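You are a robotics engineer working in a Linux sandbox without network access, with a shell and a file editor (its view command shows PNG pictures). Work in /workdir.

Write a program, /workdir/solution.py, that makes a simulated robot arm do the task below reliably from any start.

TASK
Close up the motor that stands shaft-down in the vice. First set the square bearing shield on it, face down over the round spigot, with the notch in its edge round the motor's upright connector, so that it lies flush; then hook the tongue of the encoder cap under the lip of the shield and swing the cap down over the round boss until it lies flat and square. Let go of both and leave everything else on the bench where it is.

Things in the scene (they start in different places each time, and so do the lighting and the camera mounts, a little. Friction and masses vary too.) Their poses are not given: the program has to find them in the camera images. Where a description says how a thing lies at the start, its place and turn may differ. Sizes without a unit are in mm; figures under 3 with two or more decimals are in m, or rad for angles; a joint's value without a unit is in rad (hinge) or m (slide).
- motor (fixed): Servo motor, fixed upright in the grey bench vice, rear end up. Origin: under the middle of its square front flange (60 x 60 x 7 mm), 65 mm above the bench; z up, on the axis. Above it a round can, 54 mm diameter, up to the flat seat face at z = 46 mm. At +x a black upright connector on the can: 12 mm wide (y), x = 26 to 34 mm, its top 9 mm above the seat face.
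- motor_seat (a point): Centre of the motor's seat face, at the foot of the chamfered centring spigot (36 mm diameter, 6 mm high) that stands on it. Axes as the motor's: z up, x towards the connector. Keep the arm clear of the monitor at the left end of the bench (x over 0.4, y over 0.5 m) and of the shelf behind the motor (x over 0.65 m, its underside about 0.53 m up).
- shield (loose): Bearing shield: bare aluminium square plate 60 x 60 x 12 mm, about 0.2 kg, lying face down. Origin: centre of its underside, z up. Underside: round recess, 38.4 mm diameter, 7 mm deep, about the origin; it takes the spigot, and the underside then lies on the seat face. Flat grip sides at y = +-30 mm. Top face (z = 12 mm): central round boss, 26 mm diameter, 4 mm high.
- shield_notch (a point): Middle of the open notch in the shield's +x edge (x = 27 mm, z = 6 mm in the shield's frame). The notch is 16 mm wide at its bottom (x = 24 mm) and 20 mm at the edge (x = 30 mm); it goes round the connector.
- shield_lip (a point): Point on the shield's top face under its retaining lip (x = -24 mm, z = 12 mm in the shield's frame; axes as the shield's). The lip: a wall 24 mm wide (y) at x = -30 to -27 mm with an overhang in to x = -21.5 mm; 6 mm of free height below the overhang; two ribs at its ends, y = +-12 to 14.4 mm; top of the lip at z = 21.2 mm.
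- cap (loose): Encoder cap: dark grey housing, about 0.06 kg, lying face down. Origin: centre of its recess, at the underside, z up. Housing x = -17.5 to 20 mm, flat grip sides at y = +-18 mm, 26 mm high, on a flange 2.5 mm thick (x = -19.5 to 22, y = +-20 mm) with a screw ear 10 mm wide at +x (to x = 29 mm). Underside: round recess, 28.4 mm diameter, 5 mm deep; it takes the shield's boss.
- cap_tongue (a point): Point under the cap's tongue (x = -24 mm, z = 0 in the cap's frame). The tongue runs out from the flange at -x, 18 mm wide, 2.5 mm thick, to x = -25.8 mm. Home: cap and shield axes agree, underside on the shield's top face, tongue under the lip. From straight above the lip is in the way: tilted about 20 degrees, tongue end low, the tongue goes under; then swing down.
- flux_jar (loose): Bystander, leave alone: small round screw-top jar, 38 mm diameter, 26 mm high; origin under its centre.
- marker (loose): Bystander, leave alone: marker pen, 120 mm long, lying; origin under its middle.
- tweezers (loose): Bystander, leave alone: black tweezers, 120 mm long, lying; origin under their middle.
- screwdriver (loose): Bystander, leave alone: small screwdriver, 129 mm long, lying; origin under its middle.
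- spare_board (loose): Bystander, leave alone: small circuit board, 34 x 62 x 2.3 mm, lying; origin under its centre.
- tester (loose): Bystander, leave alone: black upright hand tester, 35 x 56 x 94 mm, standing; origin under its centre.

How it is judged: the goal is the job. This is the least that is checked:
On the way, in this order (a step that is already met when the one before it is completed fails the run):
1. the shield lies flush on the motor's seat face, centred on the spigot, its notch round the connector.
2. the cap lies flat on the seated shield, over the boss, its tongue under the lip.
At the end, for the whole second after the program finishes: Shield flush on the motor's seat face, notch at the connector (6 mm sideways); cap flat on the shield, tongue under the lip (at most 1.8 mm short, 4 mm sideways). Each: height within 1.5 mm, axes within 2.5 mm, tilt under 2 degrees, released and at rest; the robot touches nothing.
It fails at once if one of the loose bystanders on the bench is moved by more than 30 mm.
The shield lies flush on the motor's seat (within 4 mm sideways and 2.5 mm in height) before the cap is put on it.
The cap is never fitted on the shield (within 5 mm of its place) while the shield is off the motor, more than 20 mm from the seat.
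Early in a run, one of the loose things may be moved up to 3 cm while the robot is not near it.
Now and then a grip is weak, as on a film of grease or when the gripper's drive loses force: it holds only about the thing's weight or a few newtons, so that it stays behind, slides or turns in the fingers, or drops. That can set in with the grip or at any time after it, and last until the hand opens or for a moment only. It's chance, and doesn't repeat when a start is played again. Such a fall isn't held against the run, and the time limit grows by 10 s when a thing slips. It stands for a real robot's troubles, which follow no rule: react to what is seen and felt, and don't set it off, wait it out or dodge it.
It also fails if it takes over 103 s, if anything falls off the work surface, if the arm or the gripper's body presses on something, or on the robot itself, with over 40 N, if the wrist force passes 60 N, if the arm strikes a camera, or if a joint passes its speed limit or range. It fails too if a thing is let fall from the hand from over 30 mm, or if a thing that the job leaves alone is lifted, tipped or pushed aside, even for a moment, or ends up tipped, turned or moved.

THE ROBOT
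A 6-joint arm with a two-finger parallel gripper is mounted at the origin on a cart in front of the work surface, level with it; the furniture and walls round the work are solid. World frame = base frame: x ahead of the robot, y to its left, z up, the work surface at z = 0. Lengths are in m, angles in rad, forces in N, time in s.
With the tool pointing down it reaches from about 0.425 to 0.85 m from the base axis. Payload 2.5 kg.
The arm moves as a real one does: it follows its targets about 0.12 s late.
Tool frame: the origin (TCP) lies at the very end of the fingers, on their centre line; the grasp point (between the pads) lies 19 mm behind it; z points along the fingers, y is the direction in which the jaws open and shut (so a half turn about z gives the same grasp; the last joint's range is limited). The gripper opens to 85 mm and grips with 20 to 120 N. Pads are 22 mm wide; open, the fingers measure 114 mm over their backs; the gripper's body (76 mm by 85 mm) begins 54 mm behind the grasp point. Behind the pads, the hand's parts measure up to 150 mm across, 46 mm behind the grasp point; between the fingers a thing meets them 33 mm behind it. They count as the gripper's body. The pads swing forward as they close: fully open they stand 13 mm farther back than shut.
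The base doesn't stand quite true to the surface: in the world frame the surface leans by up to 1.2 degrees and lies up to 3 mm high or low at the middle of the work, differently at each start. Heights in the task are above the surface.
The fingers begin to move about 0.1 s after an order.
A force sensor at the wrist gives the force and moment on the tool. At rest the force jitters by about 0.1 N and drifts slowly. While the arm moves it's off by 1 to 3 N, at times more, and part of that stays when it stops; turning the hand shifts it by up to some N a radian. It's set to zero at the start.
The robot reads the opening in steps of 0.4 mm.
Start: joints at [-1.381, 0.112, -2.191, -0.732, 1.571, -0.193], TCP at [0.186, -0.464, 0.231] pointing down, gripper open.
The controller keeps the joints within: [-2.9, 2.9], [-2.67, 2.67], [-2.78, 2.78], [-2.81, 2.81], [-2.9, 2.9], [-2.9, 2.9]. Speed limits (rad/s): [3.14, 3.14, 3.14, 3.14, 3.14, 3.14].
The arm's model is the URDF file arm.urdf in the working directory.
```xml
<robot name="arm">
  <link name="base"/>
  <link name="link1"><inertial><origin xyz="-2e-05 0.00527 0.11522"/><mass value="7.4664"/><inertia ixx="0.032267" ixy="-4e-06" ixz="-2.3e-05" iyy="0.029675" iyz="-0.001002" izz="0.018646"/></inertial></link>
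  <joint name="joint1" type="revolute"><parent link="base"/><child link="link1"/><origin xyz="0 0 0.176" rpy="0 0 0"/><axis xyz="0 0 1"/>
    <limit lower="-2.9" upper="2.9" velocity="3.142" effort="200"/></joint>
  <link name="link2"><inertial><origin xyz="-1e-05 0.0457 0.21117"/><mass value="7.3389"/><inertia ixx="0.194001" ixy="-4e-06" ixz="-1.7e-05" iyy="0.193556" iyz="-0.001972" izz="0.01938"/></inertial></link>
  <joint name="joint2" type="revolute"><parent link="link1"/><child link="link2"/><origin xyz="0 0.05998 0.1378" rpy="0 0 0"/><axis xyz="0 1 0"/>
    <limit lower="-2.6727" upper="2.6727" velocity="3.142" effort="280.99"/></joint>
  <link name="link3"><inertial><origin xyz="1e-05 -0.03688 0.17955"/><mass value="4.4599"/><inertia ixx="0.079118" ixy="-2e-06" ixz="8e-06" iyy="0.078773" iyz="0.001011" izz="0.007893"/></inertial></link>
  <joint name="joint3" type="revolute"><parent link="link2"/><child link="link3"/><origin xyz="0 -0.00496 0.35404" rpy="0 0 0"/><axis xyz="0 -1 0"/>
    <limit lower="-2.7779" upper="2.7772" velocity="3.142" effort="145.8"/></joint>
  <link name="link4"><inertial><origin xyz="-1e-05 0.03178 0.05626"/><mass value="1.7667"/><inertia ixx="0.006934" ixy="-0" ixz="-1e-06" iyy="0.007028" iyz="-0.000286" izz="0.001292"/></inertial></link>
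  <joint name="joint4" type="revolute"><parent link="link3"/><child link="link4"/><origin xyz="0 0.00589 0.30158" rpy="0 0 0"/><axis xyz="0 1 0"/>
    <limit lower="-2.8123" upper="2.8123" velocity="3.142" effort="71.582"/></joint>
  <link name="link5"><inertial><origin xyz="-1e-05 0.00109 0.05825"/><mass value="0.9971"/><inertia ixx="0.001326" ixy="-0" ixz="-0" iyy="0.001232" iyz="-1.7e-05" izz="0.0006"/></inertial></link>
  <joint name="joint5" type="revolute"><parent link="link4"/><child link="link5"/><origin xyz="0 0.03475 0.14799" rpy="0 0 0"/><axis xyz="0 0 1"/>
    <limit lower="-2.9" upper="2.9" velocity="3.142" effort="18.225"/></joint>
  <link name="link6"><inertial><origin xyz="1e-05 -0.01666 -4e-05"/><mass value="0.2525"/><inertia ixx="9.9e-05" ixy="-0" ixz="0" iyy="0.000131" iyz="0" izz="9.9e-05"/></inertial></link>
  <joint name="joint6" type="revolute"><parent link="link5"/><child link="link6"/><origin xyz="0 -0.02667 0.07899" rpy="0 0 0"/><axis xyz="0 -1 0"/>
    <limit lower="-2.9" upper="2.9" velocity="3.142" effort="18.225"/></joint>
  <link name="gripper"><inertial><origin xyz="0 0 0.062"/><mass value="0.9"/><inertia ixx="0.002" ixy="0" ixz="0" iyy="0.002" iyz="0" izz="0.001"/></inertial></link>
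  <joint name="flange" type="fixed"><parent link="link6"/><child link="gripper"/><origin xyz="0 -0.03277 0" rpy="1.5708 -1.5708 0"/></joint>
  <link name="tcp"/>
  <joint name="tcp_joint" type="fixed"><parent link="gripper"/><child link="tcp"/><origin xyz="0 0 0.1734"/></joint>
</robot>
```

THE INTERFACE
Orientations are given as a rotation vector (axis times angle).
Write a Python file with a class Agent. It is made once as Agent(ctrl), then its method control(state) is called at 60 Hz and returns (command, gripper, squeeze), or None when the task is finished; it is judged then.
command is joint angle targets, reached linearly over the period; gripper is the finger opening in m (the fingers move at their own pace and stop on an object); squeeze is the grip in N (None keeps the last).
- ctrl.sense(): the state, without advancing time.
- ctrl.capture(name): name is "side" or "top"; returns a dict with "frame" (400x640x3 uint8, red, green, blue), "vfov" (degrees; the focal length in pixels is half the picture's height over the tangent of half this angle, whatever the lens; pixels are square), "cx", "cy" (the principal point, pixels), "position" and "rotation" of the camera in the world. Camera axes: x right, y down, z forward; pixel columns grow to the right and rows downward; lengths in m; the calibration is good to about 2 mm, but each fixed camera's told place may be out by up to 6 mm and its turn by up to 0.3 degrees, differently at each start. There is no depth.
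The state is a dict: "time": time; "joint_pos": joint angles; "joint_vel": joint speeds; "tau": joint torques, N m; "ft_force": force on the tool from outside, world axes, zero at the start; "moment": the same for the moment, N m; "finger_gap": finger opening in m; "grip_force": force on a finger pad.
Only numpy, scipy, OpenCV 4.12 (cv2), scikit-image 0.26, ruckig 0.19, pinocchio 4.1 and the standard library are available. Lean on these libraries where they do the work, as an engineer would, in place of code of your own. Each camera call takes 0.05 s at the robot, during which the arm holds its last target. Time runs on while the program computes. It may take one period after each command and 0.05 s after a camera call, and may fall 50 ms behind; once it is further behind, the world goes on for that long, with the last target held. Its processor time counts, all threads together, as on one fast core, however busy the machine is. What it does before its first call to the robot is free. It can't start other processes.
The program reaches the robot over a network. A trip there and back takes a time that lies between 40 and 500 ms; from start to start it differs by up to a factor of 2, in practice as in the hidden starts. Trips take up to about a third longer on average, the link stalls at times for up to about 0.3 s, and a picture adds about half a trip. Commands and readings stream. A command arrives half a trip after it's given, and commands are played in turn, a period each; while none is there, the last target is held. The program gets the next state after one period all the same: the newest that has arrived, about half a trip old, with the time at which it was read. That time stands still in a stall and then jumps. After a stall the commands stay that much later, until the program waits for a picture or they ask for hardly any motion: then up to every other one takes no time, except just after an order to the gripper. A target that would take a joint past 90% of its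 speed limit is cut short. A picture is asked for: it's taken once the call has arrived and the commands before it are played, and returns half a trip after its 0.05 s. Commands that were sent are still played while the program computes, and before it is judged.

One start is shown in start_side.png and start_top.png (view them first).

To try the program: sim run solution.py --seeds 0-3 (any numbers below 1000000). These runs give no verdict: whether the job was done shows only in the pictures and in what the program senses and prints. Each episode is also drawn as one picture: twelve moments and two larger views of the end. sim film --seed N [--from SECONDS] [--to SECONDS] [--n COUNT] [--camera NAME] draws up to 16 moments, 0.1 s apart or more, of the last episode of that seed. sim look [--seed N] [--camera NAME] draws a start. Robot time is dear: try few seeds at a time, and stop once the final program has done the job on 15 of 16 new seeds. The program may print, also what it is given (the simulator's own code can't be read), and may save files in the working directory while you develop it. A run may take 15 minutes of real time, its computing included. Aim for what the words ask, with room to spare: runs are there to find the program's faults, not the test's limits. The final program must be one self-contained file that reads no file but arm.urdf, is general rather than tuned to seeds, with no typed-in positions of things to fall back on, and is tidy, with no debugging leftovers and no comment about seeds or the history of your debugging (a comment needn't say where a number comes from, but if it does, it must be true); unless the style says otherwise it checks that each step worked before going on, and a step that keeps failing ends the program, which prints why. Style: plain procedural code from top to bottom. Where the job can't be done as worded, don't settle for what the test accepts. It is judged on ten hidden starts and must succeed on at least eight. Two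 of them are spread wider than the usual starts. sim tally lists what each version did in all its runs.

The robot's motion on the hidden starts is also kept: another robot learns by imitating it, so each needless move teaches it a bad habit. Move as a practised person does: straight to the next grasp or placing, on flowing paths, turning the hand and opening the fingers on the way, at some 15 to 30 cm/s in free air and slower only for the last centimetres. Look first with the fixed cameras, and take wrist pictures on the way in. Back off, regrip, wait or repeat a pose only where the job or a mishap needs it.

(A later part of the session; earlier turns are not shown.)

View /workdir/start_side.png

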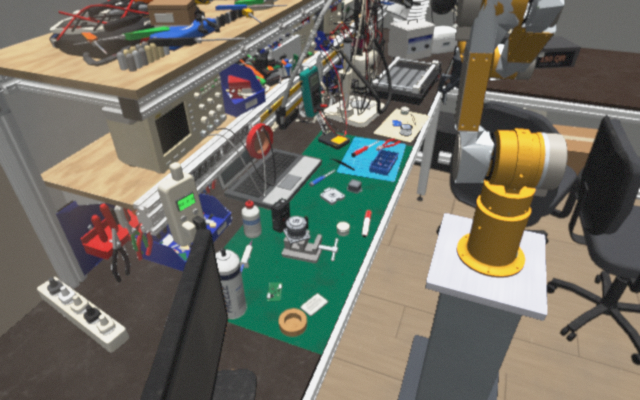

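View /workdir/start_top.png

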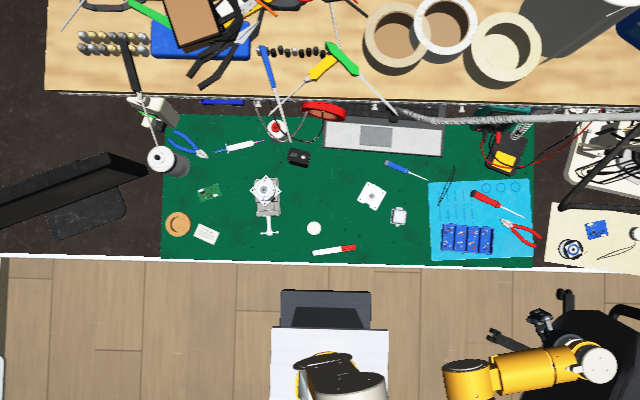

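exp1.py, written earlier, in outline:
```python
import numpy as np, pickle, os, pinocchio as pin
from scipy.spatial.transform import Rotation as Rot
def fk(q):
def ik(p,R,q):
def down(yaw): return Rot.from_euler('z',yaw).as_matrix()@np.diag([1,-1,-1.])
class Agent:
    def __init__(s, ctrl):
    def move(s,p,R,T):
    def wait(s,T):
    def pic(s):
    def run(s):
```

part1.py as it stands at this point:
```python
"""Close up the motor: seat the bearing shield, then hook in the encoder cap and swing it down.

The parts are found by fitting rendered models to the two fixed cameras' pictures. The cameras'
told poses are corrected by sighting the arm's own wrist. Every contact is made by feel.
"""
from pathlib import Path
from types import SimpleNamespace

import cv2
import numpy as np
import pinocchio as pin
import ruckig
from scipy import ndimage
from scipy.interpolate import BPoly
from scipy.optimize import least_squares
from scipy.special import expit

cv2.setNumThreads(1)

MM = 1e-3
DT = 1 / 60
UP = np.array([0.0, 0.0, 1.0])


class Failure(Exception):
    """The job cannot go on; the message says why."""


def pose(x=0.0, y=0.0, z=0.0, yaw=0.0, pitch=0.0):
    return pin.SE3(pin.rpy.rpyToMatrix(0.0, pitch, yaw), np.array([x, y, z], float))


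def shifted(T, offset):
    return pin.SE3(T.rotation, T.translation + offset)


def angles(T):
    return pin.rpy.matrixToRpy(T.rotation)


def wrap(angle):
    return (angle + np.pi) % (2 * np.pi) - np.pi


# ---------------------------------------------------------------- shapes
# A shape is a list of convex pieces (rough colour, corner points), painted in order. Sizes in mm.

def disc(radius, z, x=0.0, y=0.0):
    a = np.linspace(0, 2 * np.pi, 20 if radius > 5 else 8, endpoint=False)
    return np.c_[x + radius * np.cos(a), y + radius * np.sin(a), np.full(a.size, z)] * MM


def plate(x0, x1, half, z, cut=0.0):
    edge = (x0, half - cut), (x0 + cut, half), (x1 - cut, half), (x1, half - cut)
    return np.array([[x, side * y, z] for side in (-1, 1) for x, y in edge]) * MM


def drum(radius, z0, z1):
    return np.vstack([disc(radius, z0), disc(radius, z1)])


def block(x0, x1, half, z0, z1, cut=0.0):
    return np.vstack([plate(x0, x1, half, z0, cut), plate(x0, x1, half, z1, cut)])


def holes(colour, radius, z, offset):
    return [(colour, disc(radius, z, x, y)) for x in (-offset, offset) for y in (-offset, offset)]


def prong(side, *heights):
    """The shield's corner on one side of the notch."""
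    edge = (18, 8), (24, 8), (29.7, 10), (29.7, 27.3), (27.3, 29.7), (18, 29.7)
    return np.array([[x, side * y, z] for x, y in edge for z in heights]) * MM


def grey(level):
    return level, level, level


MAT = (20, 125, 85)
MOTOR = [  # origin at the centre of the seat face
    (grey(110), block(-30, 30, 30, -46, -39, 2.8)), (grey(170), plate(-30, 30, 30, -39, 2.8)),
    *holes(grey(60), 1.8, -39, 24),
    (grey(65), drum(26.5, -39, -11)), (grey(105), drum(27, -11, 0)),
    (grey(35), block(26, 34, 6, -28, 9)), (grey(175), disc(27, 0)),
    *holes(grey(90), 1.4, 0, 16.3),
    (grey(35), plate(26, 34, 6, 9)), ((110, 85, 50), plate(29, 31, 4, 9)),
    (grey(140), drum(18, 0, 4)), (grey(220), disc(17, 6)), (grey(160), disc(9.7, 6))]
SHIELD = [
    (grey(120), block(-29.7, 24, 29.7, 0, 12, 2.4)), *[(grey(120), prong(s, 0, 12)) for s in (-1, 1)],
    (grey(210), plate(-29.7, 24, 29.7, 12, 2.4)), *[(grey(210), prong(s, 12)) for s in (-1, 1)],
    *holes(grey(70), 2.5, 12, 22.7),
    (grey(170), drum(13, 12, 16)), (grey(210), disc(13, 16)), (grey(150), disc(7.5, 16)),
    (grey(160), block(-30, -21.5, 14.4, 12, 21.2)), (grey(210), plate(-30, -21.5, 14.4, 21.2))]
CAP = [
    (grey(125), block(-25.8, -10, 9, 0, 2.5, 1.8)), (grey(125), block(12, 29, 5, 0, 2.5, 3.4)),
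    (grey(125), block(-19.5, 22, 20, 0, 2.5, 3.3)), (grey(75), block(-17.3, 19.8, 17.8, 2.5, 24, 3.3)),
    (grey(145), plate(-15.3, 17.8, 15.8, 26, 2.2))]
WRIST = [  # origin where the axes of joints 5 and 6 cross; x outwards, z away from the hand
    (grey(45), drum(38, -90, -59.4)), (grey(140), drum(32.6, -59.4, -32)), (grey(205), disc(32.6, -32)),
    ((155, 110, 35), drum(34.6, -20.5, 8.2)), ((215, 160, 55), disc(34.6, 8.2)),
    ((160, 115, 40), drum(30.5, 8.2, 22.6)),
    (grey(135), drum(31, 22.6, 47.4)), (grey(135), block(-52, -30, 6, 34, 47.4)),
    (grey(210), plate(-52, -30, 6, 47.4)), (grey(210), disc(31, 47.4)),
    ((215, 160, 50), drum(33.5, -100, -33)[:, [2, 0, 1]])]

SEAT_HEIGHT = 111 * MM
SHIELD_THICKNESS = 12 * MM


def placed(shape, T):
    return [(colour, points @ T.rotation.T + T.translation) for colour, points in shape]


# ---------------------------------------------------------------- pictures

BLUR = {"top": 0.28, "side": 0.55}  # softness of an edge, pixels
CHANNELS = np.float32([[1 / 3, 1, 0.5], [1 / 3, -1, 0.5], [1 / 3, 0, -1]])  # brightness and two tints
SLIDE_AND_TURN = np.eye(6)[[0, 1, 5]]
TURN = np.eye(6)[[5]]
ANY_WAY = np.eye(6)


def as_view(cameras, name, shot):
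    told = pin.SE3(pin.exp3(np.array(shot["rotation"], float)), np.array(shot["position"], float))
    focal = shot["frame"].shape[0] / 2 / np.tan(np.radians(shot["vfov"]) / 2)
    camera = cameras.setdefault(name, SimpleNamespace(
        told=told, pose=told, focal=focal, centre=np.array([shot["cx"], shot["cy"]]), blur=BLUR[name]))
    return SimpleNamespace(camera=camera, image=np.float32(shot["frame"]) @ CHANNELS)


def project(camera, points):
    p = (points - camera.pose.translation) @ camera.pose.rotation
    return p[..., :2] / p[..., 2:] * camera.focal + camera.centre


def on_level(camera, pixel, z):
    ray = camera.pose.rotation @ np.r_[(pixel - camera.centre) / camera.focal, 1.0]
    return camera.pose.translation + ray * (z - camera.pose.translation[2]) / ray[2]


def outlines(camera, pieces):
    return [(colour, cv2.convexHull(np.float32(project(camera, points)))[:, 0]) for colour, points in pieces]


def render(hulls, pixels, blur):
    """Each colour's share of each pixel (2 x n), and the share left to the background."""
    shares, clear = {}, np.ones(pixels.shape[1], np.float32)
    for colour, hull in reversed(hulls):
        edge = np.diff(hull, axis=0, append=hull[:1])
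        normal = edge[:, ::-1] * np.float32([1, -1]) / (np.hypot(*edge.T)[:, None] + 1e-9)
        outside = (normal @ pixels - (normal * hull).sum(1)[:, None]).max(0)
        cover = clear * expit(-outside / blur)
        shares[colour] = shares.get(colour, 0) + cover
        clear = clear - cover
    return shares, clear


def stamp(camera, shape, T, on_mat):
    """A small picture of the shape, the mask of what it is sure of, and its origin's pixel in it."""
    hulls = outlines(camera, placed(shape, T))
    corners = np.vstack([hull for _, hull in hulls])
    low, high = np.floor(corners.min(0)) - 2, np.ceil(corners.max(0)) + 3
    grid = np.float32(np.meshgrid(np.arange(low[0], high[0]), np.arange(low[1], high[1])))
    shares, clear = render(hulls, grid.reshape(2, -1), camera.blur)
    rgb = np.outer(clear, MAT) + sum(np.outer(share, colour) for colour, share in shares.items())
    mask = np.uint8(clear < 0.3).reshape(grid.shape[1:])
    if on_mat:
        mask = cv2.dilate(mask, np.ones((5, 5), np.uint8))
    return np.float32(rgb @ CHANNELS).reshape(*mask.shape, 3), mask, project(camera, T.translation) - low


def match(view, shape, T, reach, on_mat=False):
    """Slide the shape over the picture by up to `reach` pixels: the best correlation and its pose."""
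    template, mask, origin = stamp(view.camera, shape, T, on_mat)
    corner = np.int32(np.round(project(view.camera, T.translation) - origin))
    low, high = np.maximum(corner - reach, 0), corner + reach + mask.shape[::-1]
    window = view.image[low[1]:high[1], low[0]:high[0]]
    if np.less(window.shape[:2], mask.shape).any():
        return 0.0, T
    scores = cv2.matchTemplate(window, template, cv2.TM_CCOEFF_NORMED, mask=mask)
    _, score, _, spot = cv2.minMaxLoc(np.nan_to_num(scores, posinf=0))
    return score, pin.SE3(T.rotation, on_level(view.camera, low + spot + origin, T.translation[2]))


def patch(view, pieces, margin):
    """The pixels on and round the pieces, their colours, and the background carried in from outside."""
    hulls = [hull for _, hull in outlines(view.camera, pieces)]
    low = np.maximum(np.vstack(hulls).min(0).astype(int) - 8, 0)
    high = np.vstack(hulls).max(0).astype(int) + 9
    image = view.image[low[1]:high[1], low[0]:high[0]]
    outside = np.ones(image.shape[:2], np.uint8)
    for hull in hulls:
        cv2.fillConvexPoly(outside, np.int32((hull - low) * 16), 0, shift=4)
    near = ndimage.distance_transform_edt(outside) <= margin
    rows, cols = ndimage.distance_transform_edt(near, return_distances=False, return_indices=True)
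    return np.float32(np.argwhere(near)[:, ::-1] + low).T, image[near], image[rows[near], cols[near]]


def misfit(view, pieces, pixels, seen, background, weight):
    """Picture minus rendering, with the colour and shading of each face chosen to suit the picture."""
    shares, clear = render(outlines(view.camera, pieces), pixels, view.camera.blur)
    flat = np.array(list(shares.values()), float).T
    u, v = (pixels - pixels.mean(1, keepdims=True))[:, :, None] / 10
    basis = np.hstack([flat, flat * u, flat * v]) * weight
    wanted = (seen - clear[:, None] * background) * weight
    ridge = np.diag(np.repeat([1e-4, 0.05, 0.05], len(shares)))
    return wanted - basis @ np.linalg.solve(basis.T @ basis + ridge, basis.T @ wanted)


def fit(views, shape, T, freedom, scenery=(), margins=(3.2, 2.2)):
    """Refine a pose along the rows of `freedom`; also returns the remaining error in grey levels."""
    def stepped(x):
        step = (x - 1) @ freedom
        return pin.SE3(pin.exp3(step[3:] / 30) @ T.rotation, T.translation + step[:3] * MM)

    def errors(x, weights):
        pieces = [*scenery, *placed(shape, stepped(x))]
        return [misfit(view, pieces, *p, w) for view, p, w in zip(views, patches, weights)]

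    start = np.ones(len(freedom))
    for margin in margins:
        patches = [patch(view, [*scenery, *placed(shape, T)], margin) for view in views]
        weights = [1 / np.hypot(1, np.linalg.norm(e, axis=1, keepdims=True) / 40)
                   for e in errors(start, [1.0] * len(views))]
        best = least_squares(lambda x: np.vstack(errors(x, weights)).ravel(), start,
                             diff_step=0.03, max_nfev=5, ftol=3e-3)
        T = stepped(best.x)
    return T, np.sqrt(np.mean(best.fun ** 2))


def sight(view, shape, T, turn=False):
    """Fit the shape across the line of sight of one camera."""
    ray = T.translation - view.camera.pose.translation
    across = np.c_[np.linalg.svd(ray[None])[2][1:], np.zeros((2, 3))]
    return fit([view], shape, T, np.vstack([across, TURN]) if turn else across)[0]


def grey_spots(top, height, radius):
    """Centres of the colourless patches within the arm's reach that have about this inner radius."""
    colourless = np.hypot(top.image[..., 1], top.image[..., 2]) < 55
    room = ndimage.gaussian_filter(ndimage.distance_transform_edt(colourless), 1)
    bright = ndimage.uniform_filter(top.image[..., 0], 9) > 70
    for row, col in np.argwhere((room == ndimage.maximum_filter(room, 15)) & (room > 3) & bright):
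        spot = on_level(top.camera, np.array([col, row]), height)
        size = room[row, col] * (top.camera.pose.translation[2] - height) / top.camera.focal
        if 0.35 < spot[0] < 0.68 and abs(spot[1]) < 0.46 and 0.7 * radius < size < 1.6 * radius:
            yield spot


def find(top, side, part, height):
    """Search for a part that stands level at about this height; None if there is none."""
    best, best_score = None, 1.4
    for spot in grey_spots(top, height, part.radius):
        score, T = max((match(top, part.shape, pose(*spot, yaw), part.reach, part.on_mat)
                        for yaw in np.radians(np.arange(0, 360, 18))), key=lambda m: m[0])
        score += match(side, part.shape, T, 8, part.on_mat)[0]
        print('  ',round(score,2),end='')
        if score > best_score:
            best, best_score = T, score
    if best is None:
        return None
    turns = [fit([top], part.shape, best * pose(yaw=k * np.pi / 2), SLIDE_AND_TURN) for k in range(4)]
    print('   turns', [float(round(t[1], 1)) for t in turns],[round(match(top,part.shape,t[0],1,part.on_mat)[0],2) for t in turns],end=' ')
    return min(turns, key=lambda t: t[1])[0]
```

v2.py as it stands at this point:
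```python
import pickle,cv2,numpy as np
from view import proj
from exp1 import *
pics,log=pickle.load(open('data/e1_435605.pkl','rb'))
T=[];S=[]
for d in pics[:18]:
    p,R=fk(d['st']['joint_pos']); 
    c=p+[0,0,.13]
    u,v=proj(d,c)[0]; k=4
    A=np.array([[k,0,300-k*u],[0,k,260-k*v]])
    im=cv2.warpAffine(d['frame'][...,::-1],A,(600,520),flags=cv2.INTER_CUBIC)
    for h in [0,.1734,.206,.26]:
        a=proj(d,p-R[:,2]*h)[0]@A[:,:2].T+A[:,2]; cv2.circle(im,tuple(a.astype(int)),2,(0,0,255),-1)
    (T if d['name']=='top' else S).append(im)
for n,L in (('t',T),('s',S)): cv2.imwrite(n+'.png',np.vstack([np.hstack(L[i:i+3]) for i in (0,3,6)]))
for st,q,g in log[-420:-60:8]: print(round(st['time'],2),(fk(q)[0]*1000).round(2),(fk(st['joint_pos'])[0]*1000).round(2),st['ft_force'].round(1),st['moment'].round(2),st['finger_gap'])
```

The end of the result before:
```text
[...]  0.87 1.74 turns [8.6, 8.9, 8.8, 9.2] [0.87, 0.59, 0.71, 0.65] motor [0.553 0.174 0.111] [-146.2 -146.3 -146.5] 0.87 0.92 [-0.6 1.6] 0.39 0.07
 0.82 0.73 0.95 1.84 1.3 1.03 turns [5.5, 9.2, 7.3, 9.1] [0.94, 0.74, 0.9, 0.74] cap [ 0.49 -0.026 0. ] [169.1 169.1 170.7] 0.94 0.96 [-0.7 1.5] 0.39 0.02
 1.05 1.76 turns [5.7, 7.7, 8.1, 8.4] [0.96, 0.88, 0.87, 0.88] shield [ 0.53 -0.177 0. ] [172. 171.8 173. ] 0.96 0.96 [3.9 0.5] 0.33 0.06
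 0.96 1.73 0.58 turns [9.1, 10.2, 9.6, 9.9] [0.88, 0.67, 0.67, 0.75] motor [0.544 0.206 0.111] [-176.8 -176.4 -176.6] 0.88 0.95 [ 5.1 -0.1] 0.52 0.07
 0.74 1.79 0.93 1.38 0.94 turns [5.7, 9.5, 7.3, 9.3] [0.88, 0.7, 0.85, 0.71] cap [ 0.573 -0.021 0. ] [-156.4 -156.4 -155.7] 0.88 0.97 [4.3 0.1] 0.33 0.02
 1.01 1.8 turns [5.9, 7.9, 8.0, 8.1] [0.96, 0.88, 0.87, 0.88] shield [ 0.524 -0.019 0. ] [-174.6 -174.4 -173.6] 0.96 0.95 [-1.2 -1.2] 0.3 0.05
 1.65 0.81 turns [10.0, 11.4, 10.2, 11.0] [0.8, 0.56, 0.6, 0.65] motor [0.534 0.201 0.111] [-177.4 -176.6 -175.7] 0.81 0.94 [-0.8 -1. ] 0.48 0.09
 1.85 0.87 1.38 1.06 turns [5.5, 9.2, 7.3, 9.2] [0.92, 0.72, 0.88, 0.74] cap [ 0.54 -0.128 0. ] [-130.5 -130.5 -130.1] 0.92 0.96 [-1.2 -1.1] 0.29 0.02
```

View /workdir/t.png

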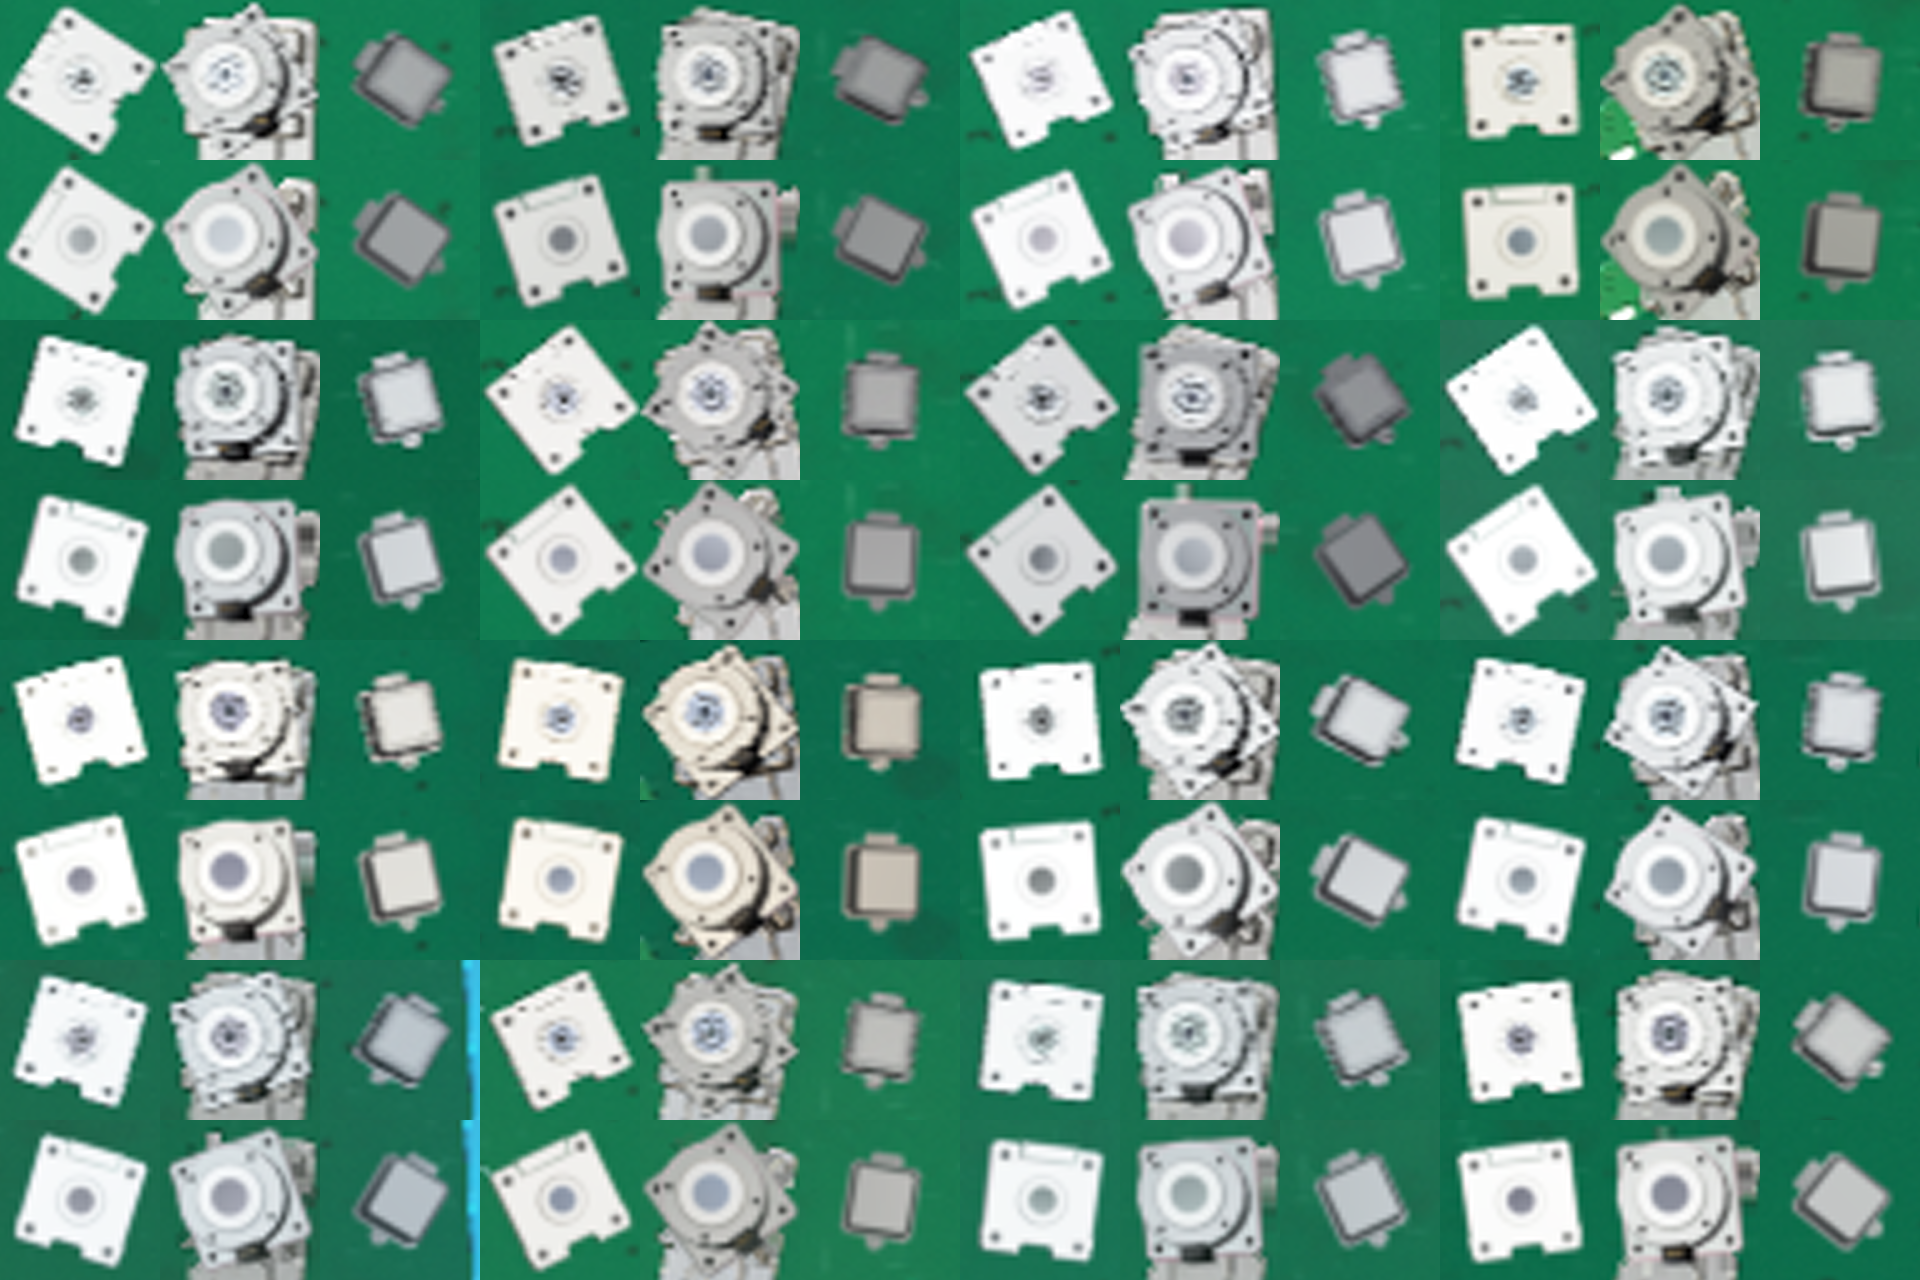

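```bash
cd /workdir; python3 - <<'E'
s=open('part1.py').read()
s=s.replace("from scipy.special import expit\n","from scipy.special import expit\nfrom skimage.feature import peak_local_max\n")
s=s.replace('''    _, score, _, spot = cv2.minMaxLoc(np.nan_to_num(scores, posinf=0))
''','''    _, score, _, spot = cv2.minMaxLoc(np.nan_to_num(scores, posinf=0))
    under = window[spot[1]:, spot[0]:][:mask.shape[0], :mask.shape[1]]
    score -= max(0.0, abs((under - template)[mask > 0, 0].mean()) - 40) / 150
''').replace('''by up to `reach` pixels: the best correlation and its pose."""''','''by up to `reach` pixels. Returns the best pose's score
    (correlation, less a penalty if the brightness is far out) and that pose."""''')
s=s[:s.index('def grey_spots(')]+'''def grey_spots(top, height, radius):
    """Centres of the colourless patches within the arm's reach that have about this inner radius."""
    colourless = np.hypot(top.image[..., 1], top.image[..., 2]) < 55
    room = ndimage.gaussian_filter(ndimage.distance_transform_edt(colourless), 1)
    room *= (top.camera.pose.translation[2] - height) / top.camera.focal
    for row, col in peak_local_max(room, min_distance=7, threshold_abs=0.65 * radius):
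        spot = on_level(top.camera, np.array([col, row]), height)
        bright = top.image[row - 4:row + 5, col - 4:col + 5, 0].mean() > 60
        if bright and room[row, col] < 1.6 * radius and 0.35 < spot[0] < 0.68 and abs(spot[1]) < 0.46:
            yield spot


def find(views, part, height):
    """Search for a part that stands level at about this height; None if there is none."""
    top, side = views
    best, best_score = None, 1.35
    for spot in grey_spots(top, height, part.radius):
        score, T = max((match(top, part.shape, pose(*spot, yaw), part.reach, part.loose)
                        for yaw in np.radians(np.arange(0, 360, 18))), key=lambda m: m[0])
        score += match(side, part.shape, T, 8, part.loose)[0]
        print('  ',round(score,2),end='')  #DBG
        if score > best_score:
            best, best_score = T, score
    if best is None:
        return None
    ends = [fit([top], part.shape, best * pose(yaw=turn), SLIDE_AND_TURN) for turn in (0, np.pi)]
    return min(ends, key=lambda end: end[1] * (1 - match(top, part.shape, end[0], 1, part.loose)[0]))[0]


# ---------------------------------------------------------------- calibration

def bench_height(bench, point):
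    return bench[0] + bench[1:] @ (point[:2] - [0.5, 0.0])


def sight_wrist(scene, view, wrist):
    """Note where a camera sees the wrist, whose place is known from the joint angles."""
    score, T = match(view, WRIST, wrist, 7)
    if score > 0.6:
        seen = project(view.camera, sight(view, WRIST, T).translation)
        scene.wrist_sightings.append((view.camera, wrist.translation.copy(), seen))
    print('wrist',round(score,2))  #DBG
    return score > 0.6


def sight_part(views, part, T):
    """Note where both cameras see a part, and which way it is turned."""
    top, side = views
    above = sight(top, part.shape, T, turn=True)
    score, aside = match(side, part.shape, above, 8, part.loose)
    aside = sight(side, part.shape, aside, turn=True)
    part.sightings = [(top.camera, project(top.camera, above.translation))]
    yaw = angles(above)[2]
    if score > 0.8:
        part.sightings.append((side.camera, project(side.camera, aside.translation)))
        yaw += 0.3 * wrap(angles(aside)[2] - yaw)
    part.pose = pose(*above.translation, yaw)


def adjust(scene):
    """Solve for the cameras' errors, the bench's height and lean, and the parts' places together."""
    cameras = list(scene.cameras.values())
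    spread = np.r_[np.tile(np.repeat([4 * MM, 0.003], 3), 2), 2.5 * MM, 0.012, 0.012]

    def residuals(x):
        errors = x[:15] * spread
        for camera, error in zip(cameras, errors[:12].reshape(2, 6)):
            camera.pose = pin.SE3(pin.exp3(error[3:]) @ camera.told.rotation, camera.told.translation + error[:3])
        scene.bench = errors[12:]
        out = [x[:15]]
        for camera, point, seen in scene.wrist_sightings:
            out.append((project(camera, point) - seen) / camera.noise)
        for part, place in zip(scene.parts, x[15:].reshape(-1, 2) * MM):
            part.pose = pin.SE3(part.pose.rotation, np.r_[place, bench_height(scene.bench, place) + part.height])
            out += [(project(camera, part.pose.translation) - seen) / camera.noise for camera, seen in part.sightings]
        return np.concatenate(out)

    start = np.r_[np.zeros(15), np.ravel([part.pose.translation[:2] for part in scene.parts]) / MM]
    best = least_squares(residuals, start, method="lm")
    residuals(best.x)
    scene.best=best  #DBG
'''
s=s.replace('''BLUR = {"top": 0.28, "side": 0.55}  # softness of an edge, pixels
''','''BLUR = {"top": 0.28, "side": 0.55}  # softness of an edge, pixels
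NOISE = {"top": 0.07, "side": 0.25}  # error of a sighting, pixels
''').replace('''centre=np.array([shot["cx"], shot["cy"]]), blur=BLUR[name]))''','''centre=np.array([shot["cx"], shot["cy"]]),
        blur=BLUR[name], noise=NOISE[name]))''')
open('part1.py','w').write(s)
E
cat > t2.py <<'E'
import pickle,glob,time
from part1 import *
from exp1 import fk,M,D
def wrist_pose(q):
    fk(q); T=D.oMi[5]; R=T.rotation
    return pin.SE3(np.c_[R[:,2],R[:,0],R[:,1]],T.act(np.array([0,0,.07899])))
pics,log=pickle.load(open('data/e1_435605.pkl','rb'))
N=SimpleNamespace
sc=N(cameras={},wrist_sightings=[],parts=[N(shape=MOTOR,radius=.03,reach=12,loose=False,height=.111),N(shape=SHIELD,radius=.03,reach=3,loose=True,height=0),N(shape=CAP,radius=.02,reach=3,loose=True,height=0)])
V=[as_view(sc.cameras,d['name'],d) for d in pics]
for p in sc.parts: sight_part(V[:2],p,find(V[:2],p,p.height))
for i,(v,d) in enumerate(zip(V[:18],pics)):
    if i!=1: t=time.time(); sight_wrist(sc,v,wrist_pose(d['st']['joint_pos'])); print(time.time()-t)
W=sc.wrist_sightings
for idx in (range(17),[0,1,2],[0,1,2,3,4],[0,1,2,3,4,9,10],[1,2]):
    sc.wrist_sightings=[W[i] for i in idx]; t=time.time(); adjust(sc); t=time.time()-t
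    J=sc.best.jac; C=np.linalg.inv(J.T@J)
    print(idx,t,'\n',[(p.pose.translation*1000).round(1) for p in sc.parts],bench_height(sc.bench,np.array([.53,.07])),sc.bench,np.sqrt(np.diag(C))[12:].round(2))
    if len(idx)==17: print(sc.best.fun.round(1))
E
OMP_NUM_THREADS=1 python3 t2.py
```

```text
   1.79   0.87   0.72   1.02   1.89   -0.15   0.49   1.0   1.92   0.56   1.38   0.88wrist 0.88
0.10720992088317871
wrist 0.84
0.07799029350280762
wrist 0.91
0.06177163124084473
wrist 0.79
0.08239531517028809
wrist 0.92
0.07012772560119629
wrist 0.79
0.06731271743774414
wrist 0.92
0.0711212158203125
wrist 0.78
0.08974599838256836
wrist 0.91
0.0827474594116211
wrist 0.8
0.07247185707092285
wrist 0.9
0.08971261978149414
wrist 0.8
0.0786747932434082
wrist 0.89
0.065582275390625
wrist 0.78
0.09569430351257324
wrist 0.91
0.0795588493347168
wrist 0.77
0.07268452644348145
wrist 0.92
0.07662487030029297
range(0, 17) 0.03572535514831543 
 [array([518.9, 275.9, 116.5]), array([462.9, -35.7,   2.1]), array([ 479.2, -170.5,    0.6])] 0.003311235102516879 [0.0025145  0.00107949 0.01091929] [0.43 0.96 0.29 0.26 0.4  0.31 0.41 0.33 0.46]
[-0.7 -0.1 -0.3 -0.   0.3  1.7 -0.  -0.4  1.5 -0.8 -0.5  0.2  1.   0.1
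  0.9  0.2 -0.7 -0.5 -0.3  0.8  0.7  0.6  2.4 -0.9 -0.8  0.6  3.  -0.5
 -0.5 -0.5 -2.1  0.1  0.4  0.9  1.5  0.2 -0.3 -0.4  0.6  0.8 -0.2 -0.9
 -1.  -0.1  0.1  0.  -3.1 -0.7  0.   0.1  0.  -0.1  0.3 -0.1 -0.1  0.5
 -0.1  0.  -0.   0.1  0.2]
[0, 1, 2] 0.02104973793029785 
 [array([518.9, 276.1, 115.1]), array([462.5, -35.8,   0.9]), array([ 4.788e+02, -1.707e+02, -4.000e-01])] 0.0020757514551834684 [0.0013394  0.00140567 0.00991689] [0.58 0.96 0.33 0.44 0.79 0.58 0.8  0.66 0.84]
[0, 1, 2, 3, 4] 0.02256155014038086 
 [array([518.5, 275.6, 115.8]), array([462.3, -36. ,   1.8]), array([ 478.7, -170.8,    0.6])] 0.0029020756290235833 [0.0022083  0.00094537 0.00950589] [0.51 0.96 0.33 0.34 0.64 0.55 0.69 0.63 0.73]
[0, 1, 2, 3, 4, 9, 10] 0.022806644439697266 
 [array([518.5, 275.5, 116.4]), array([462.4, -36. ,   2. ]), array([ 478.8, -170.8,    0.6])] 0.003221519205257768 [0.00245072 0.00098912 0.01058745] [0.49 0.96 0.3  0.33 0.6  0.42 0.65 0.43 0.7 ]
[1, 2] 0.017531871795654297 
 [array([520.3, 275.5, 114.4]), array([463.2, -36. ,   0.5]), array([ 479.1, -170.9,   -0.7])] 0.001597423451171341 [0.00091769 0.00153858 0.00905108] [0.6  0.96 0.36 1.23 1.39 0.84 0.93 0.72 0.86]
```

```bash
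cd /workdir; cat > part2.py <<'E'


# ---------------------------------------------------------------- the arm
# "Hand" poses are the tool frame turned half round about x, so that z points up out of the hand.
# The motions are generators that yield one command a period.

ARM = pin.buildModelFromUrdf(str(Path(__file__).with_name("arm.urdf")))
ARM_DATA = ARM.createData()
TCP = ARM.getFrameId("tcp")
HAND_IN_TOOL = pin.SE3(np.diag([1.0, -1.0, -1.0]), np.zeros(3))
WRIST_IN_LINK5 = pin.SE3(np.eye(3)[:, [2, 0, 1]], ARM.jointPlacements[6].translation * UP)
JOINT_RANGE = np.array([2.9, 2.67, 2.78, 2.81, 2.9, 2.9]) - 0.02


def hand_at(q):
    pin.framesForwardKinematics(ARM, ARM_DATA, q)
    return ARM_DATA.oMf[TCP] * HAND_IN_TOOL


def wrist_at(q):
    pin.forwardKinematics(ARM, ARM_DATA, q)
    return ARM_DATA.oMi[5] * WRIST_IN_LINK5


def command(robot, hand):
    """The order that takes the hand to a pose near its last one."""
    q = robot.q.copy()
    for _ in range(3):
        now = hand_at(q)
        error = np.r_[hand.translation - now.translation, pin.log3(hand.rotation @ now.rotation.T)]
        q += np.linalg.solve(pin.computeFrameJacobian(ARM, ARM_DATA, q, TCP, pin.LOCAL_WORLD_ALIGNED), error)
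    if np.any(np.abs(q) > JOINT_RANGE) or np.abs(q - robot.q).max() > 2.5 * DT:
        raise Failure("the hand would have to go where the arm cannot take it")
    robot.q, robot.hand = q, hand
    return q, robot.opening, robot.squeeze


def felt_hand(robot):
    return hand_at(robot.state["joint_pos"])


def hold(robot, seconds, until=lambda: False):
    for _ in range(round(seconds / DT)):
        yield command(robot, robot.hand)
        if until():
            return True
    return False


def settle(robot):
    """Wait for the readings to show that the arm has arrived."""
    yield from hold(robot, 1.0, lambda: np.linalg.norm(
        felt_hand(robot).translation - robot.hand.translation) < 1 * MM)


def travel(robot, goal, via=(), opening=None, alarm=lambda: False):
    """Move through free air on a curve drawn by the `via` points. Brakes and returns False on alarm."""
    start, turn = angles(robot.hand), angles(goal) - angles(robot.hand)
    points = np.array([robot.hand.translation, *via, goal.translation])
    curve = BPoly(points[:, None], [0, 1])
    t = np.linspace(0, 1, 400)
    run = np.r_[0, np.cumsum(np.linalg.norm(np.diff(curve(t), axis=0), axis=1))]
    length = max(run[-1], 0.3 * np.linalg.norm(turn), 1 * MM)
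    planner, plan, step = ruckig.Ruckig(1, DT), ruckig.InputParameter(1), ruckig.OutputParameter(1)
    plan.target_position, plan.max_velocity, plan.max_jerk = [length], [0.28], [2.5]
    plan.max_acceleration, plan.min_acceleration = [0.6], [-0.35]
    result, clear = ruckig.Result.Working, True
    while result == ruckig.Result.Working:
        if clear and alarm():
            clear = False
            plan.control_interface = ruckig.ControlInterface.Velocity
            plan.min_acceleration, plan.max_jerk = [-1.2], [12.0]
        result = planner.update(plan, step)
        step.pass_to_input(plan)
        share = np.clip(step.new_position[0] / length, 0, 1)
        turned = np.clip((share - 0.05) / 0.85, 0, 1)
        if opening is not None and share > 0.25:
            robot.opening = opening
        yield command(robot, pin.SE3(pin.rpy.rpyToMatrix(start + turn * turned ** 2 * (3 - 2 * turned)),
                                     curve(np.interp(share * run[-1], run, t))))
    return clear


def glide(robot, path, seconds):
    """A short, smooth move along path(0..1)."""
    for u in np.linspace(0, 1, round(seconds / DT) + 1)[1:]:
        yield command(robot, path(u * u * (3 - 2 * u)))


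def line(start, goal):
    return lambda u: pin.SE3.Interpolate(start, goal, float(u))


def feel(robot, path, stop, lead=2.4 * MM):
    """Creep along path(0..1) until `stop` says so; returns whether it did. The order is never more
    than `lead` ahead of the newest reading, which bounds the force however late that reading is."""
    stroke = path(1).translation - path(0).translation
    length = np.linalg.norm(stroke)
    u, rest = 0.0, 0
    while not stop():
        ahead = (robot.hand.translation - felt_hand(robot).translation) @ stroke / length
        u = min(1.0, u + np.clip(lead - ahead, 0.05 * lead, lead) / 0.25 * DT / length)
        rest += u == 1.0
        if rest * DT > 0.8 or (u == 1.0 and rest * DT > 0.2 and ahead < 0.4 * MM):
            return False
        yield command(robot, path(u))
    return True


def look(robot, *names):
    return [as_view(robot.cameras, name, robot.ctrl.capture(name)) for name in names]


# ---------------------------------------------------------------- handling the parts

TILT = np.radians(20)
TONGUE_TIP = -25.8 * MM  # along the cap's x axis


def choose_grip(robot, top, part, home):
    """The hand's pose in the part's frame: fingers clear of the neighbours, wrist near mid-range."""
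    def clutter(shift):
        spots = np.array([[x + shift, side * y, 0.005] for side in (-1, 1) for x in np.linspace(-0.013, 0.013, 7)
                          for y in part.width / 2 + np.linspace(0.008, 0.02, 5)])
        cols, rows = np.int32(np.round(project(top.camera, spots @ part.pose.rotation.T + part.pose.translation))).T
        return np.mean(top.image[rows, cols, 1] > -30) + 3 * abs(shift)

    def wrist_turn(flip):
        return max(abs(wrap(angles(T)[2] + flip)) for T in (part.pose, home))

    shift = min(part.shifts, key=clutter) if part.pose.translation[2] < SEAT_HEIGHT / 2 else 0.0
    return pose(shift) * part.grip * pose(yaw=min((0, np.pi), key=wrist_turn))


def holding(robot, part):
    return abs(robot.state["finger_gap"] - part.width) < 3 * MM


def reach_for(robot, part, grip):
    """Bring the open fingers down round a part and start to close them."""
    start, goal = robot.hand.translation, part.pose * grip
    high = max(start[2] + 0.04, goal.translation[2] + 0.08)
    via = [np.r_[start[:2], high], np.r_[goal.translation[:2], high], goal.translation + 0.07 * UP]
    if start[2] < SEAT_HEIGHT:
        via = [np.r_[goal.translation[:2], start[2]], goal.translation + 0.04 * UP]
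    zero = robot.state["ft_force"]
    if not (yield from travel(robot, goal, via, part.width + 10 * MM,
                              lambda: np.linalg.norm(robot.state["ft_force"] - zero) > 15)):
        return False
    robot.opening, robot.squeeze = part.width - 10 * MM, part.squeeze
    yield from hold(robot, 0.2)
    return True


def close_on(robot, part):
    """Wait for a firm grip; if the fingers are on the part but slack, grip it afresh."""
    for _ in range(2):
        if (yield from hold(robot, 1.2, lambda: holding(robot, part) and robot.state["grip_force"] > 0.7 * part.squeeze)):
            return True
        if not holding(robot, part):
            break
        yield from let_go(robot, part)
        robot.opening = part.width - 10 * MM
    return False


def let_go(robot, part):
    robot.opening = part.width + 10 * MM
    yield from hold(robot, 1.5, lambda: robot.state["finger_gap"] > part.width + 4 * MM)


def carry(robot, part, goal):
    """Lift the part clear of the things on the bench and bring it straight down to the goal."""
    start, end = robot.hand.translation, goal.translation
    if start[2] > SEAT_HEIGHT / 2:
        via = [start + 0.015 * UP, end + 0.01 * UP]
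    else:
        via = [start + 0.11 * UP, np.r_[start[:2], end[2] + 0.05], end + 0.05 * UP, end + 0.03 * UP]
    if (yield from travel(robot, goal, via, alarm=lambda: not holding(robot, part))):
        yield from settle(robot)
    return holding(robot, part)


def force_since_now(robot, frame):
    """A function that gives the change of the wrist force from now on, along a frame's axes."""
    zero = np.mean(robot.forces, axis=0)
    return lambda: frame.rotation.T @ (robot.state["ft_force"] - zero)


def seat_shield(robot, scene, top):
    """Pick the shield up and lower it over the spigot. Returns whether it was felt to go home."""
    shield, seat = scene.shield, scene.motor.pose
    grip = choose_grip(robot, top, shield, seat)
    if not ((yield from reach_for(robot, shield, grip)) and (yield from close_on(robot, shield))):
        return False
    if not (yield from carry(robot, shield, seat * pose(z=12 * MM) * grip)):
        return False
    force = force_since_now(robot, seat)
    mark(robot, 'shield down')  #DBG
    landed = yield from feel(robot, line(robot.hand, seat * pose(z=-4 * MM) * grip), lambda: force()[2] > 8)
    shield.pose = felt_hand(robot) * grip.inverse()
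    height = seat.actInv(shield.pose).translation[2]
    mark(robot, 'shield landed', landed, seat.actInv(shield.pose).translation * 1000, force())  #DBG
    yield from glide(robot, line(robot.hand, felt_hand(robot)), 0.15)
    return landed and holding(robot, shield) and abs(height) < 2.5 * MM


def hook_cap(robot, scene, grip):
    """With the cap in the fingers: hook its tongue under the lip and swing it down."""
    cap, face = scene.cap, scene.shield.pose * pose(z=SHIELD_THICKNESS)

    def hand(x, z, tilt):
        """The hand's pose that puts the tip of the tongue at x, z (mm) on the shield's face."""
        return face * pose(x * MM, 0, z * MM, pitch=-tilt) * pose(-TONGUE_TIP) * grip

    def tip(hand_pose):
        return face.actInv(hand_pose * grip.inverse() * pose(TONGUE_TIP)).translation[[0, 2]] / MM

    if not (yield from carry(robot, cap, hand(-17.5, 6, TILT))):
        return
    # The tilted underside first meets the edge of the boss, with the tip 2.4 mm above the face.
    force = force_since_now(robot, face)
    mark(robot, 'cap down')  #DBG
    yield from feel(robot, line(robot.hand, hand(-17.5, -1, TILT)), lambda: force()[2] > 2.5, 1.8 * MM)
    level = tip(felt_hand(robot))[1] - 2.4
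    mark(robot, 'cap touched', level, force())  #DBG
    # Slide down past that edge and in under the lip, until the tongue meets the wall.
    yield from glide(robot, line(robot.hand, hand(-17.5, level + 2.8, TILT)), 0.15)
    yield from glide(robot, line(robot.hand, hand(-23, level + 0.7, TILT)), 0.5)
    mark(robot, 'cap slide', force())  #DBG
    yield from feel(robot, line(robot.hand, hand(-30, level + 0.5, TILT)), lambda: force()[0] > 4, 1.6 * MM)
    x = tip(felt_hand(robot))[0] + 0.5
    mark(robot, 'cap wall', x, force())  #DBG
    # Swing about the tip, by feel once the recess nears the boss, and press home.
    yield from glide(robot, line(robot.hand, hand(x, level + 0.5, TILT)), 0.15)
    yield from glide(robot, lambda u: hand(x, level + 0.5, TILT * (1 - 0.6 * u)), 0.7)
    mark(robot, 'cap swing', force())  #DBG
    blocked = yield from feel(robot, lambda u: hand(x, level + 0.5 - 2 * u ** 6, 0.4 * TILT * max(0, 1 - 1.15 * u)),
                              lambda: force()[2] > 10)
    mark(robot, 'cap home', blocked, tip(felt_hand(robot)), np.degrees(angles(face.actInv(felt_hand(robot) * grip.inverse()))), force())  #DBG
    yield from glide(robot, line(robot.hand, felt_hand(robot)), 0.15)


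# ---------------------------------------------------------------- checking

def track(robot, scene, top, part):
    """Bring a loose part's pose on the bench up to date. Returns whether the part is there."""
    score, T = match(top, part.shape, part.pose, 14, True)
    if score < 0.7:
        T = find([top, *look(robot, "side")], part, bench_height(scene.bench, T.translation))
        if T is None:
            return False
    T = shifted(T, UP * (bench_height(scene.bench, T.translation) - T.translation[2]))
    print('track', part.name, round(score, 2), (T.translation - part.pose.translation).round(4))  #DBG
    part.pose = fit([top], part.shape, T, SLIDE_AND_TURN)[0]
    return True


def check_on_motor(views, part, home, scenery):
    """Fit a part where it belongs. Returns whether it is on the motor; notes whether it is home."""
    _, T = match(views[0], part.shape, home, 6)
    T = fit(views, part.shape, T, ANY_WAY, scenery)[0]
    scores = [match(view, part.shape, T, 1)[0] for view in views]
    off = home.actInv(T)
    print('check', part.name, np.round(scores, 2), (off.translation * 1000).round(1), np.degrees(angles(off)).round(1))  #DBG
    part.home = (np.abs(off.translation).max() < 2.5 * MM and np.abs(angles(off)).max() < np.radians(5))
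    return True


def survey(robot):
    views = look(robot, "top", "side")
    motor = SimpleNamespace(name="motor", shape=MOTOR, radius=0.03, reach=12, loose=False, height=SEAT_HEIGHT)
    shield = SimpleNamespace(name="shield", shape=SHIELD, radius=0.03, reach=3, loose=True, height=0.0,
                             width=60 * MM, squeeze=40, grip=pose(z=-2 * MM), shifts=(0, -0.008, 0.008), home=False)
    cap = SimpleNamespace(name="cap", shape=CAP, radius=0.02, reach=3, loose=True, height=0.0,
                          width=36 * MM, squeeze=30, grip=pose(z=7 * MM, pitch=TILT / 2), shifts=(0,), home=False)
    scene = SimpleNamespace(cameras=robot.cameras, wrist_sightings=[], parts=[motor, shield, cap],
                            motor=motor, shield=shield, cap=cap)
    sight_wrist(scene, views[0], wrist_at(robot.ctrl.sense()["joint_pos"]))
    for part in scene.parts:
        T = find(views, part, part.height)
        if T is None:
            raise Failure(f"cannot find the {part.name}")
        sight_part(views, part, T)
    return scene


def close_motor(robot):
    scene = survey(robot)
    motor, shield, cap = scene.parts
    yaw = wrap(2 * angles(shield.pose)[2]) / 2
    robot.opening = shield.width + 10 * MM
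    yield from travel(robot, pose(*(shield.pose.translation + [0, -0.115, 0.065]), yaw))
    yield from hold(robot, 0.2)
    side, top = look(robot, "side", "top")
    for view in (top, side):
        sight_wrist(scene, view, wrist_at(robot.ctrl.sense()["joint_pos"]))
    adjust(scene)
    mark(robot, 'adjusted', [(p.pose.translation * 1000).round(1) for p in scene.parts], scene.bench, np.abs(scene.best.fun).max())  #DBG
    track(robot, scene, top, shield)
    ok = yield from seat_shield(robot, scene, top)
    robot.opening = shield.width + 10 * MM
    yield from hold(robot, DT)
    top, = look(robot, "top")
    track(robot, scene, top, cap)
    yield from let_go(robot, shield)
    grip = choose_grip(robot, top, cap, motor.pose)
    mark(robot, 'to cap', ok)  #DBG
    yield from reach_for(robot, cap, grip)
    views = look(robot, "top", "side")
    check_on_motor(views, shield, motor.pose, placed(MOTOR, motor.pose))
    ok = yield from close_on(robot, cap)
    mark(robot, 'cap gripped', ok, robot.state['finger_gap'])  #DBG
    yield from hook_cap(robot, scene, grip)
    yield from let_go(robot, cap)
    p = robot.hand.translation
    yield from travel(robot, shifted(robot.hand, [0, -0.12, 0.06]), [p + 0.07 * robot.hand.rotation[:, 2]])
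    views = look(robot, "side", "top")[::-1]
    check_on_motor(views, cap, shield.pose * pose(z=SHIELD_THICKNESS), placed(MOTOR, motor.pose) + placed(SHIELD, shield.pose))


class Agent:
    def __init__(self, ctrl):
        state = ctrl.sense()
        q = np.array(state["joint_pos"], float)
        self.robot = SimpleNamespace(ctrl=ctrl, state=state, q=q, hand=hand_at(q), opening=0.085, squeeze=40,
                                     cameras={}, forces=deque(maxlen=6))
        self.commands = close_motor(self.robot)

    def control(self, state):
        self.robot.state = state
        self.robot.forces.append(state["ft_force"])
        try:
            return next(self.commands, None)
        except Failure as reason:
            print("Stopped:", reason)
            return None
E
cat > dbg.py <<'E'

import pickle, traceback, time as _t
np.set_printoptions(precision=3, suppress=True, linewidth=200)
LOG=[];PICS=[];MARKS=[]
def mark(robot,*a):
    print('%.2f'%robot.state['time'],*a); MARKS.append((len(LOG),a[0]))
class _Ctrl:
    def __init__(s,c): s.c=c
    def sense(s): return s.c.sense()
    def capture(s,n):
        d=dict(s.c.capture(n)); d['name']=n; d['st']=s.c.sense(); d['i']=len(LOG); PICS.append(d); return d
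_Agent=Agent
class Agent(_Agent):
    def __init__(s,c): super().__init__(_Ctrl(c))
    def control(s,st):
        try: r=super().control(st)
        except Exception: traceback.print_exc(file=__import__('sys').stdout); r=None
        if r is None:
            n='/workdir/data/r_%d_%d.pkl'%(int(PICS[0]['position'][0]*1e6),int(_t.time())%100000); print(n)
            pickle.dump((PICS,LOG,MARKS),open(n,'wb'))
        else:
            r=fault(s.robot,r); LOG.append((st,r))
        return r
def fault(robot,r): return r
E
sed -i 's/^from pathlib import Path/from collections import deque\nfrom pathlib import Path/; s/^        print(.  .,round(score,2).*//' part1.py
cat part1.py part2.py dbg.py > dev.py; sim run dev.py --seeds 0-1
```

```text
seed 0: ran (33.25 s, 1.29 s of it while the program computed)
  peaks (forces smoothed over 0.04 s; joint_speed as a share of its limit): {'wrist_N': 17.44, 'joint_speed': 0.4}
  printed:
    wrist 0.88
    wrist 0.81
    wrist 0.92
    4.61 adjusted [array([519.1, 276.4, 115.4]), array([462.9, -35.5,   1.5]), array([ 479.2, -170.4,    0.4])] [0.002 0.001 0.009] 1.621792786311634
    track shield 0.98 [ 0. -0. -0.]
    9.43 shield down
    12.26 shield landed True [-1.108  0.257  1.865] [ 1.414 -0.491  8.483]
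    track cap 0.98 [ 0. -0. -0.]
    12.68 to cap True
    check shield [0.84 0.9 ] [-0.7  0.2  0.3] [ 0.8  0.2 -0.5]
    17.90 cap gripped True 0.03528
    20.86 cap down
    23.10 cap touched -1.9621083145119314 [-0.615 -0.24   2.56 ]
    23.76 cap slide [-0.787 -0.143  3.529]
    27.27 cap wall -29.086249840593414 [0.157 0.119 2.271]
    28.12 cap swing [-0.593 -0.51   0.385]
    28.93 cap home True [-30.148   0.468] [ 0.068 -5.128  0.006] [ 5.947 -1.649 10.18 ]
    check cap [0.74 0.75] [-5.8  1.   0.1] [ 0.9 -5.1 -1.1]
    /workdir/data/r_435605_18136.pkl
seed 1: stopped at 14.45 s: the force at the wrist passed 60 N (14.45 s, 0.99 s of it while the program computed)
  peaks (forces smoothed over 0.04 s; joint_speed as a share of its limit): {'wrist_N': 62.74, 'joint_speed': 0.31}
  printed:
    wrist 0.86
    wrist 0.81
    wrist 0.9
    4.07 adjusted [array([554.1, 281.7, 111.7]), array([472.1, -79.7,   1.7]), array([ 563.4, -200.2,    1.4])] [ 0.001 -0.005 -0.001] 1.1566542065159091
    track shield 0.98 [-0.  0.  0.]
    9.52 shield down
    13.03 shield landed True [-1.025  0.372  0.753] [ 1.338 -0.673  8.182]
    track cap 0.97 [-0.  0.  0.]
    13.57 to cap True
seed 0 drawn, picture: /workdir/pics/film_19_0.png
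seed 1 drawn, picture: /workdir/pics/film_19_1.png
2 run
```

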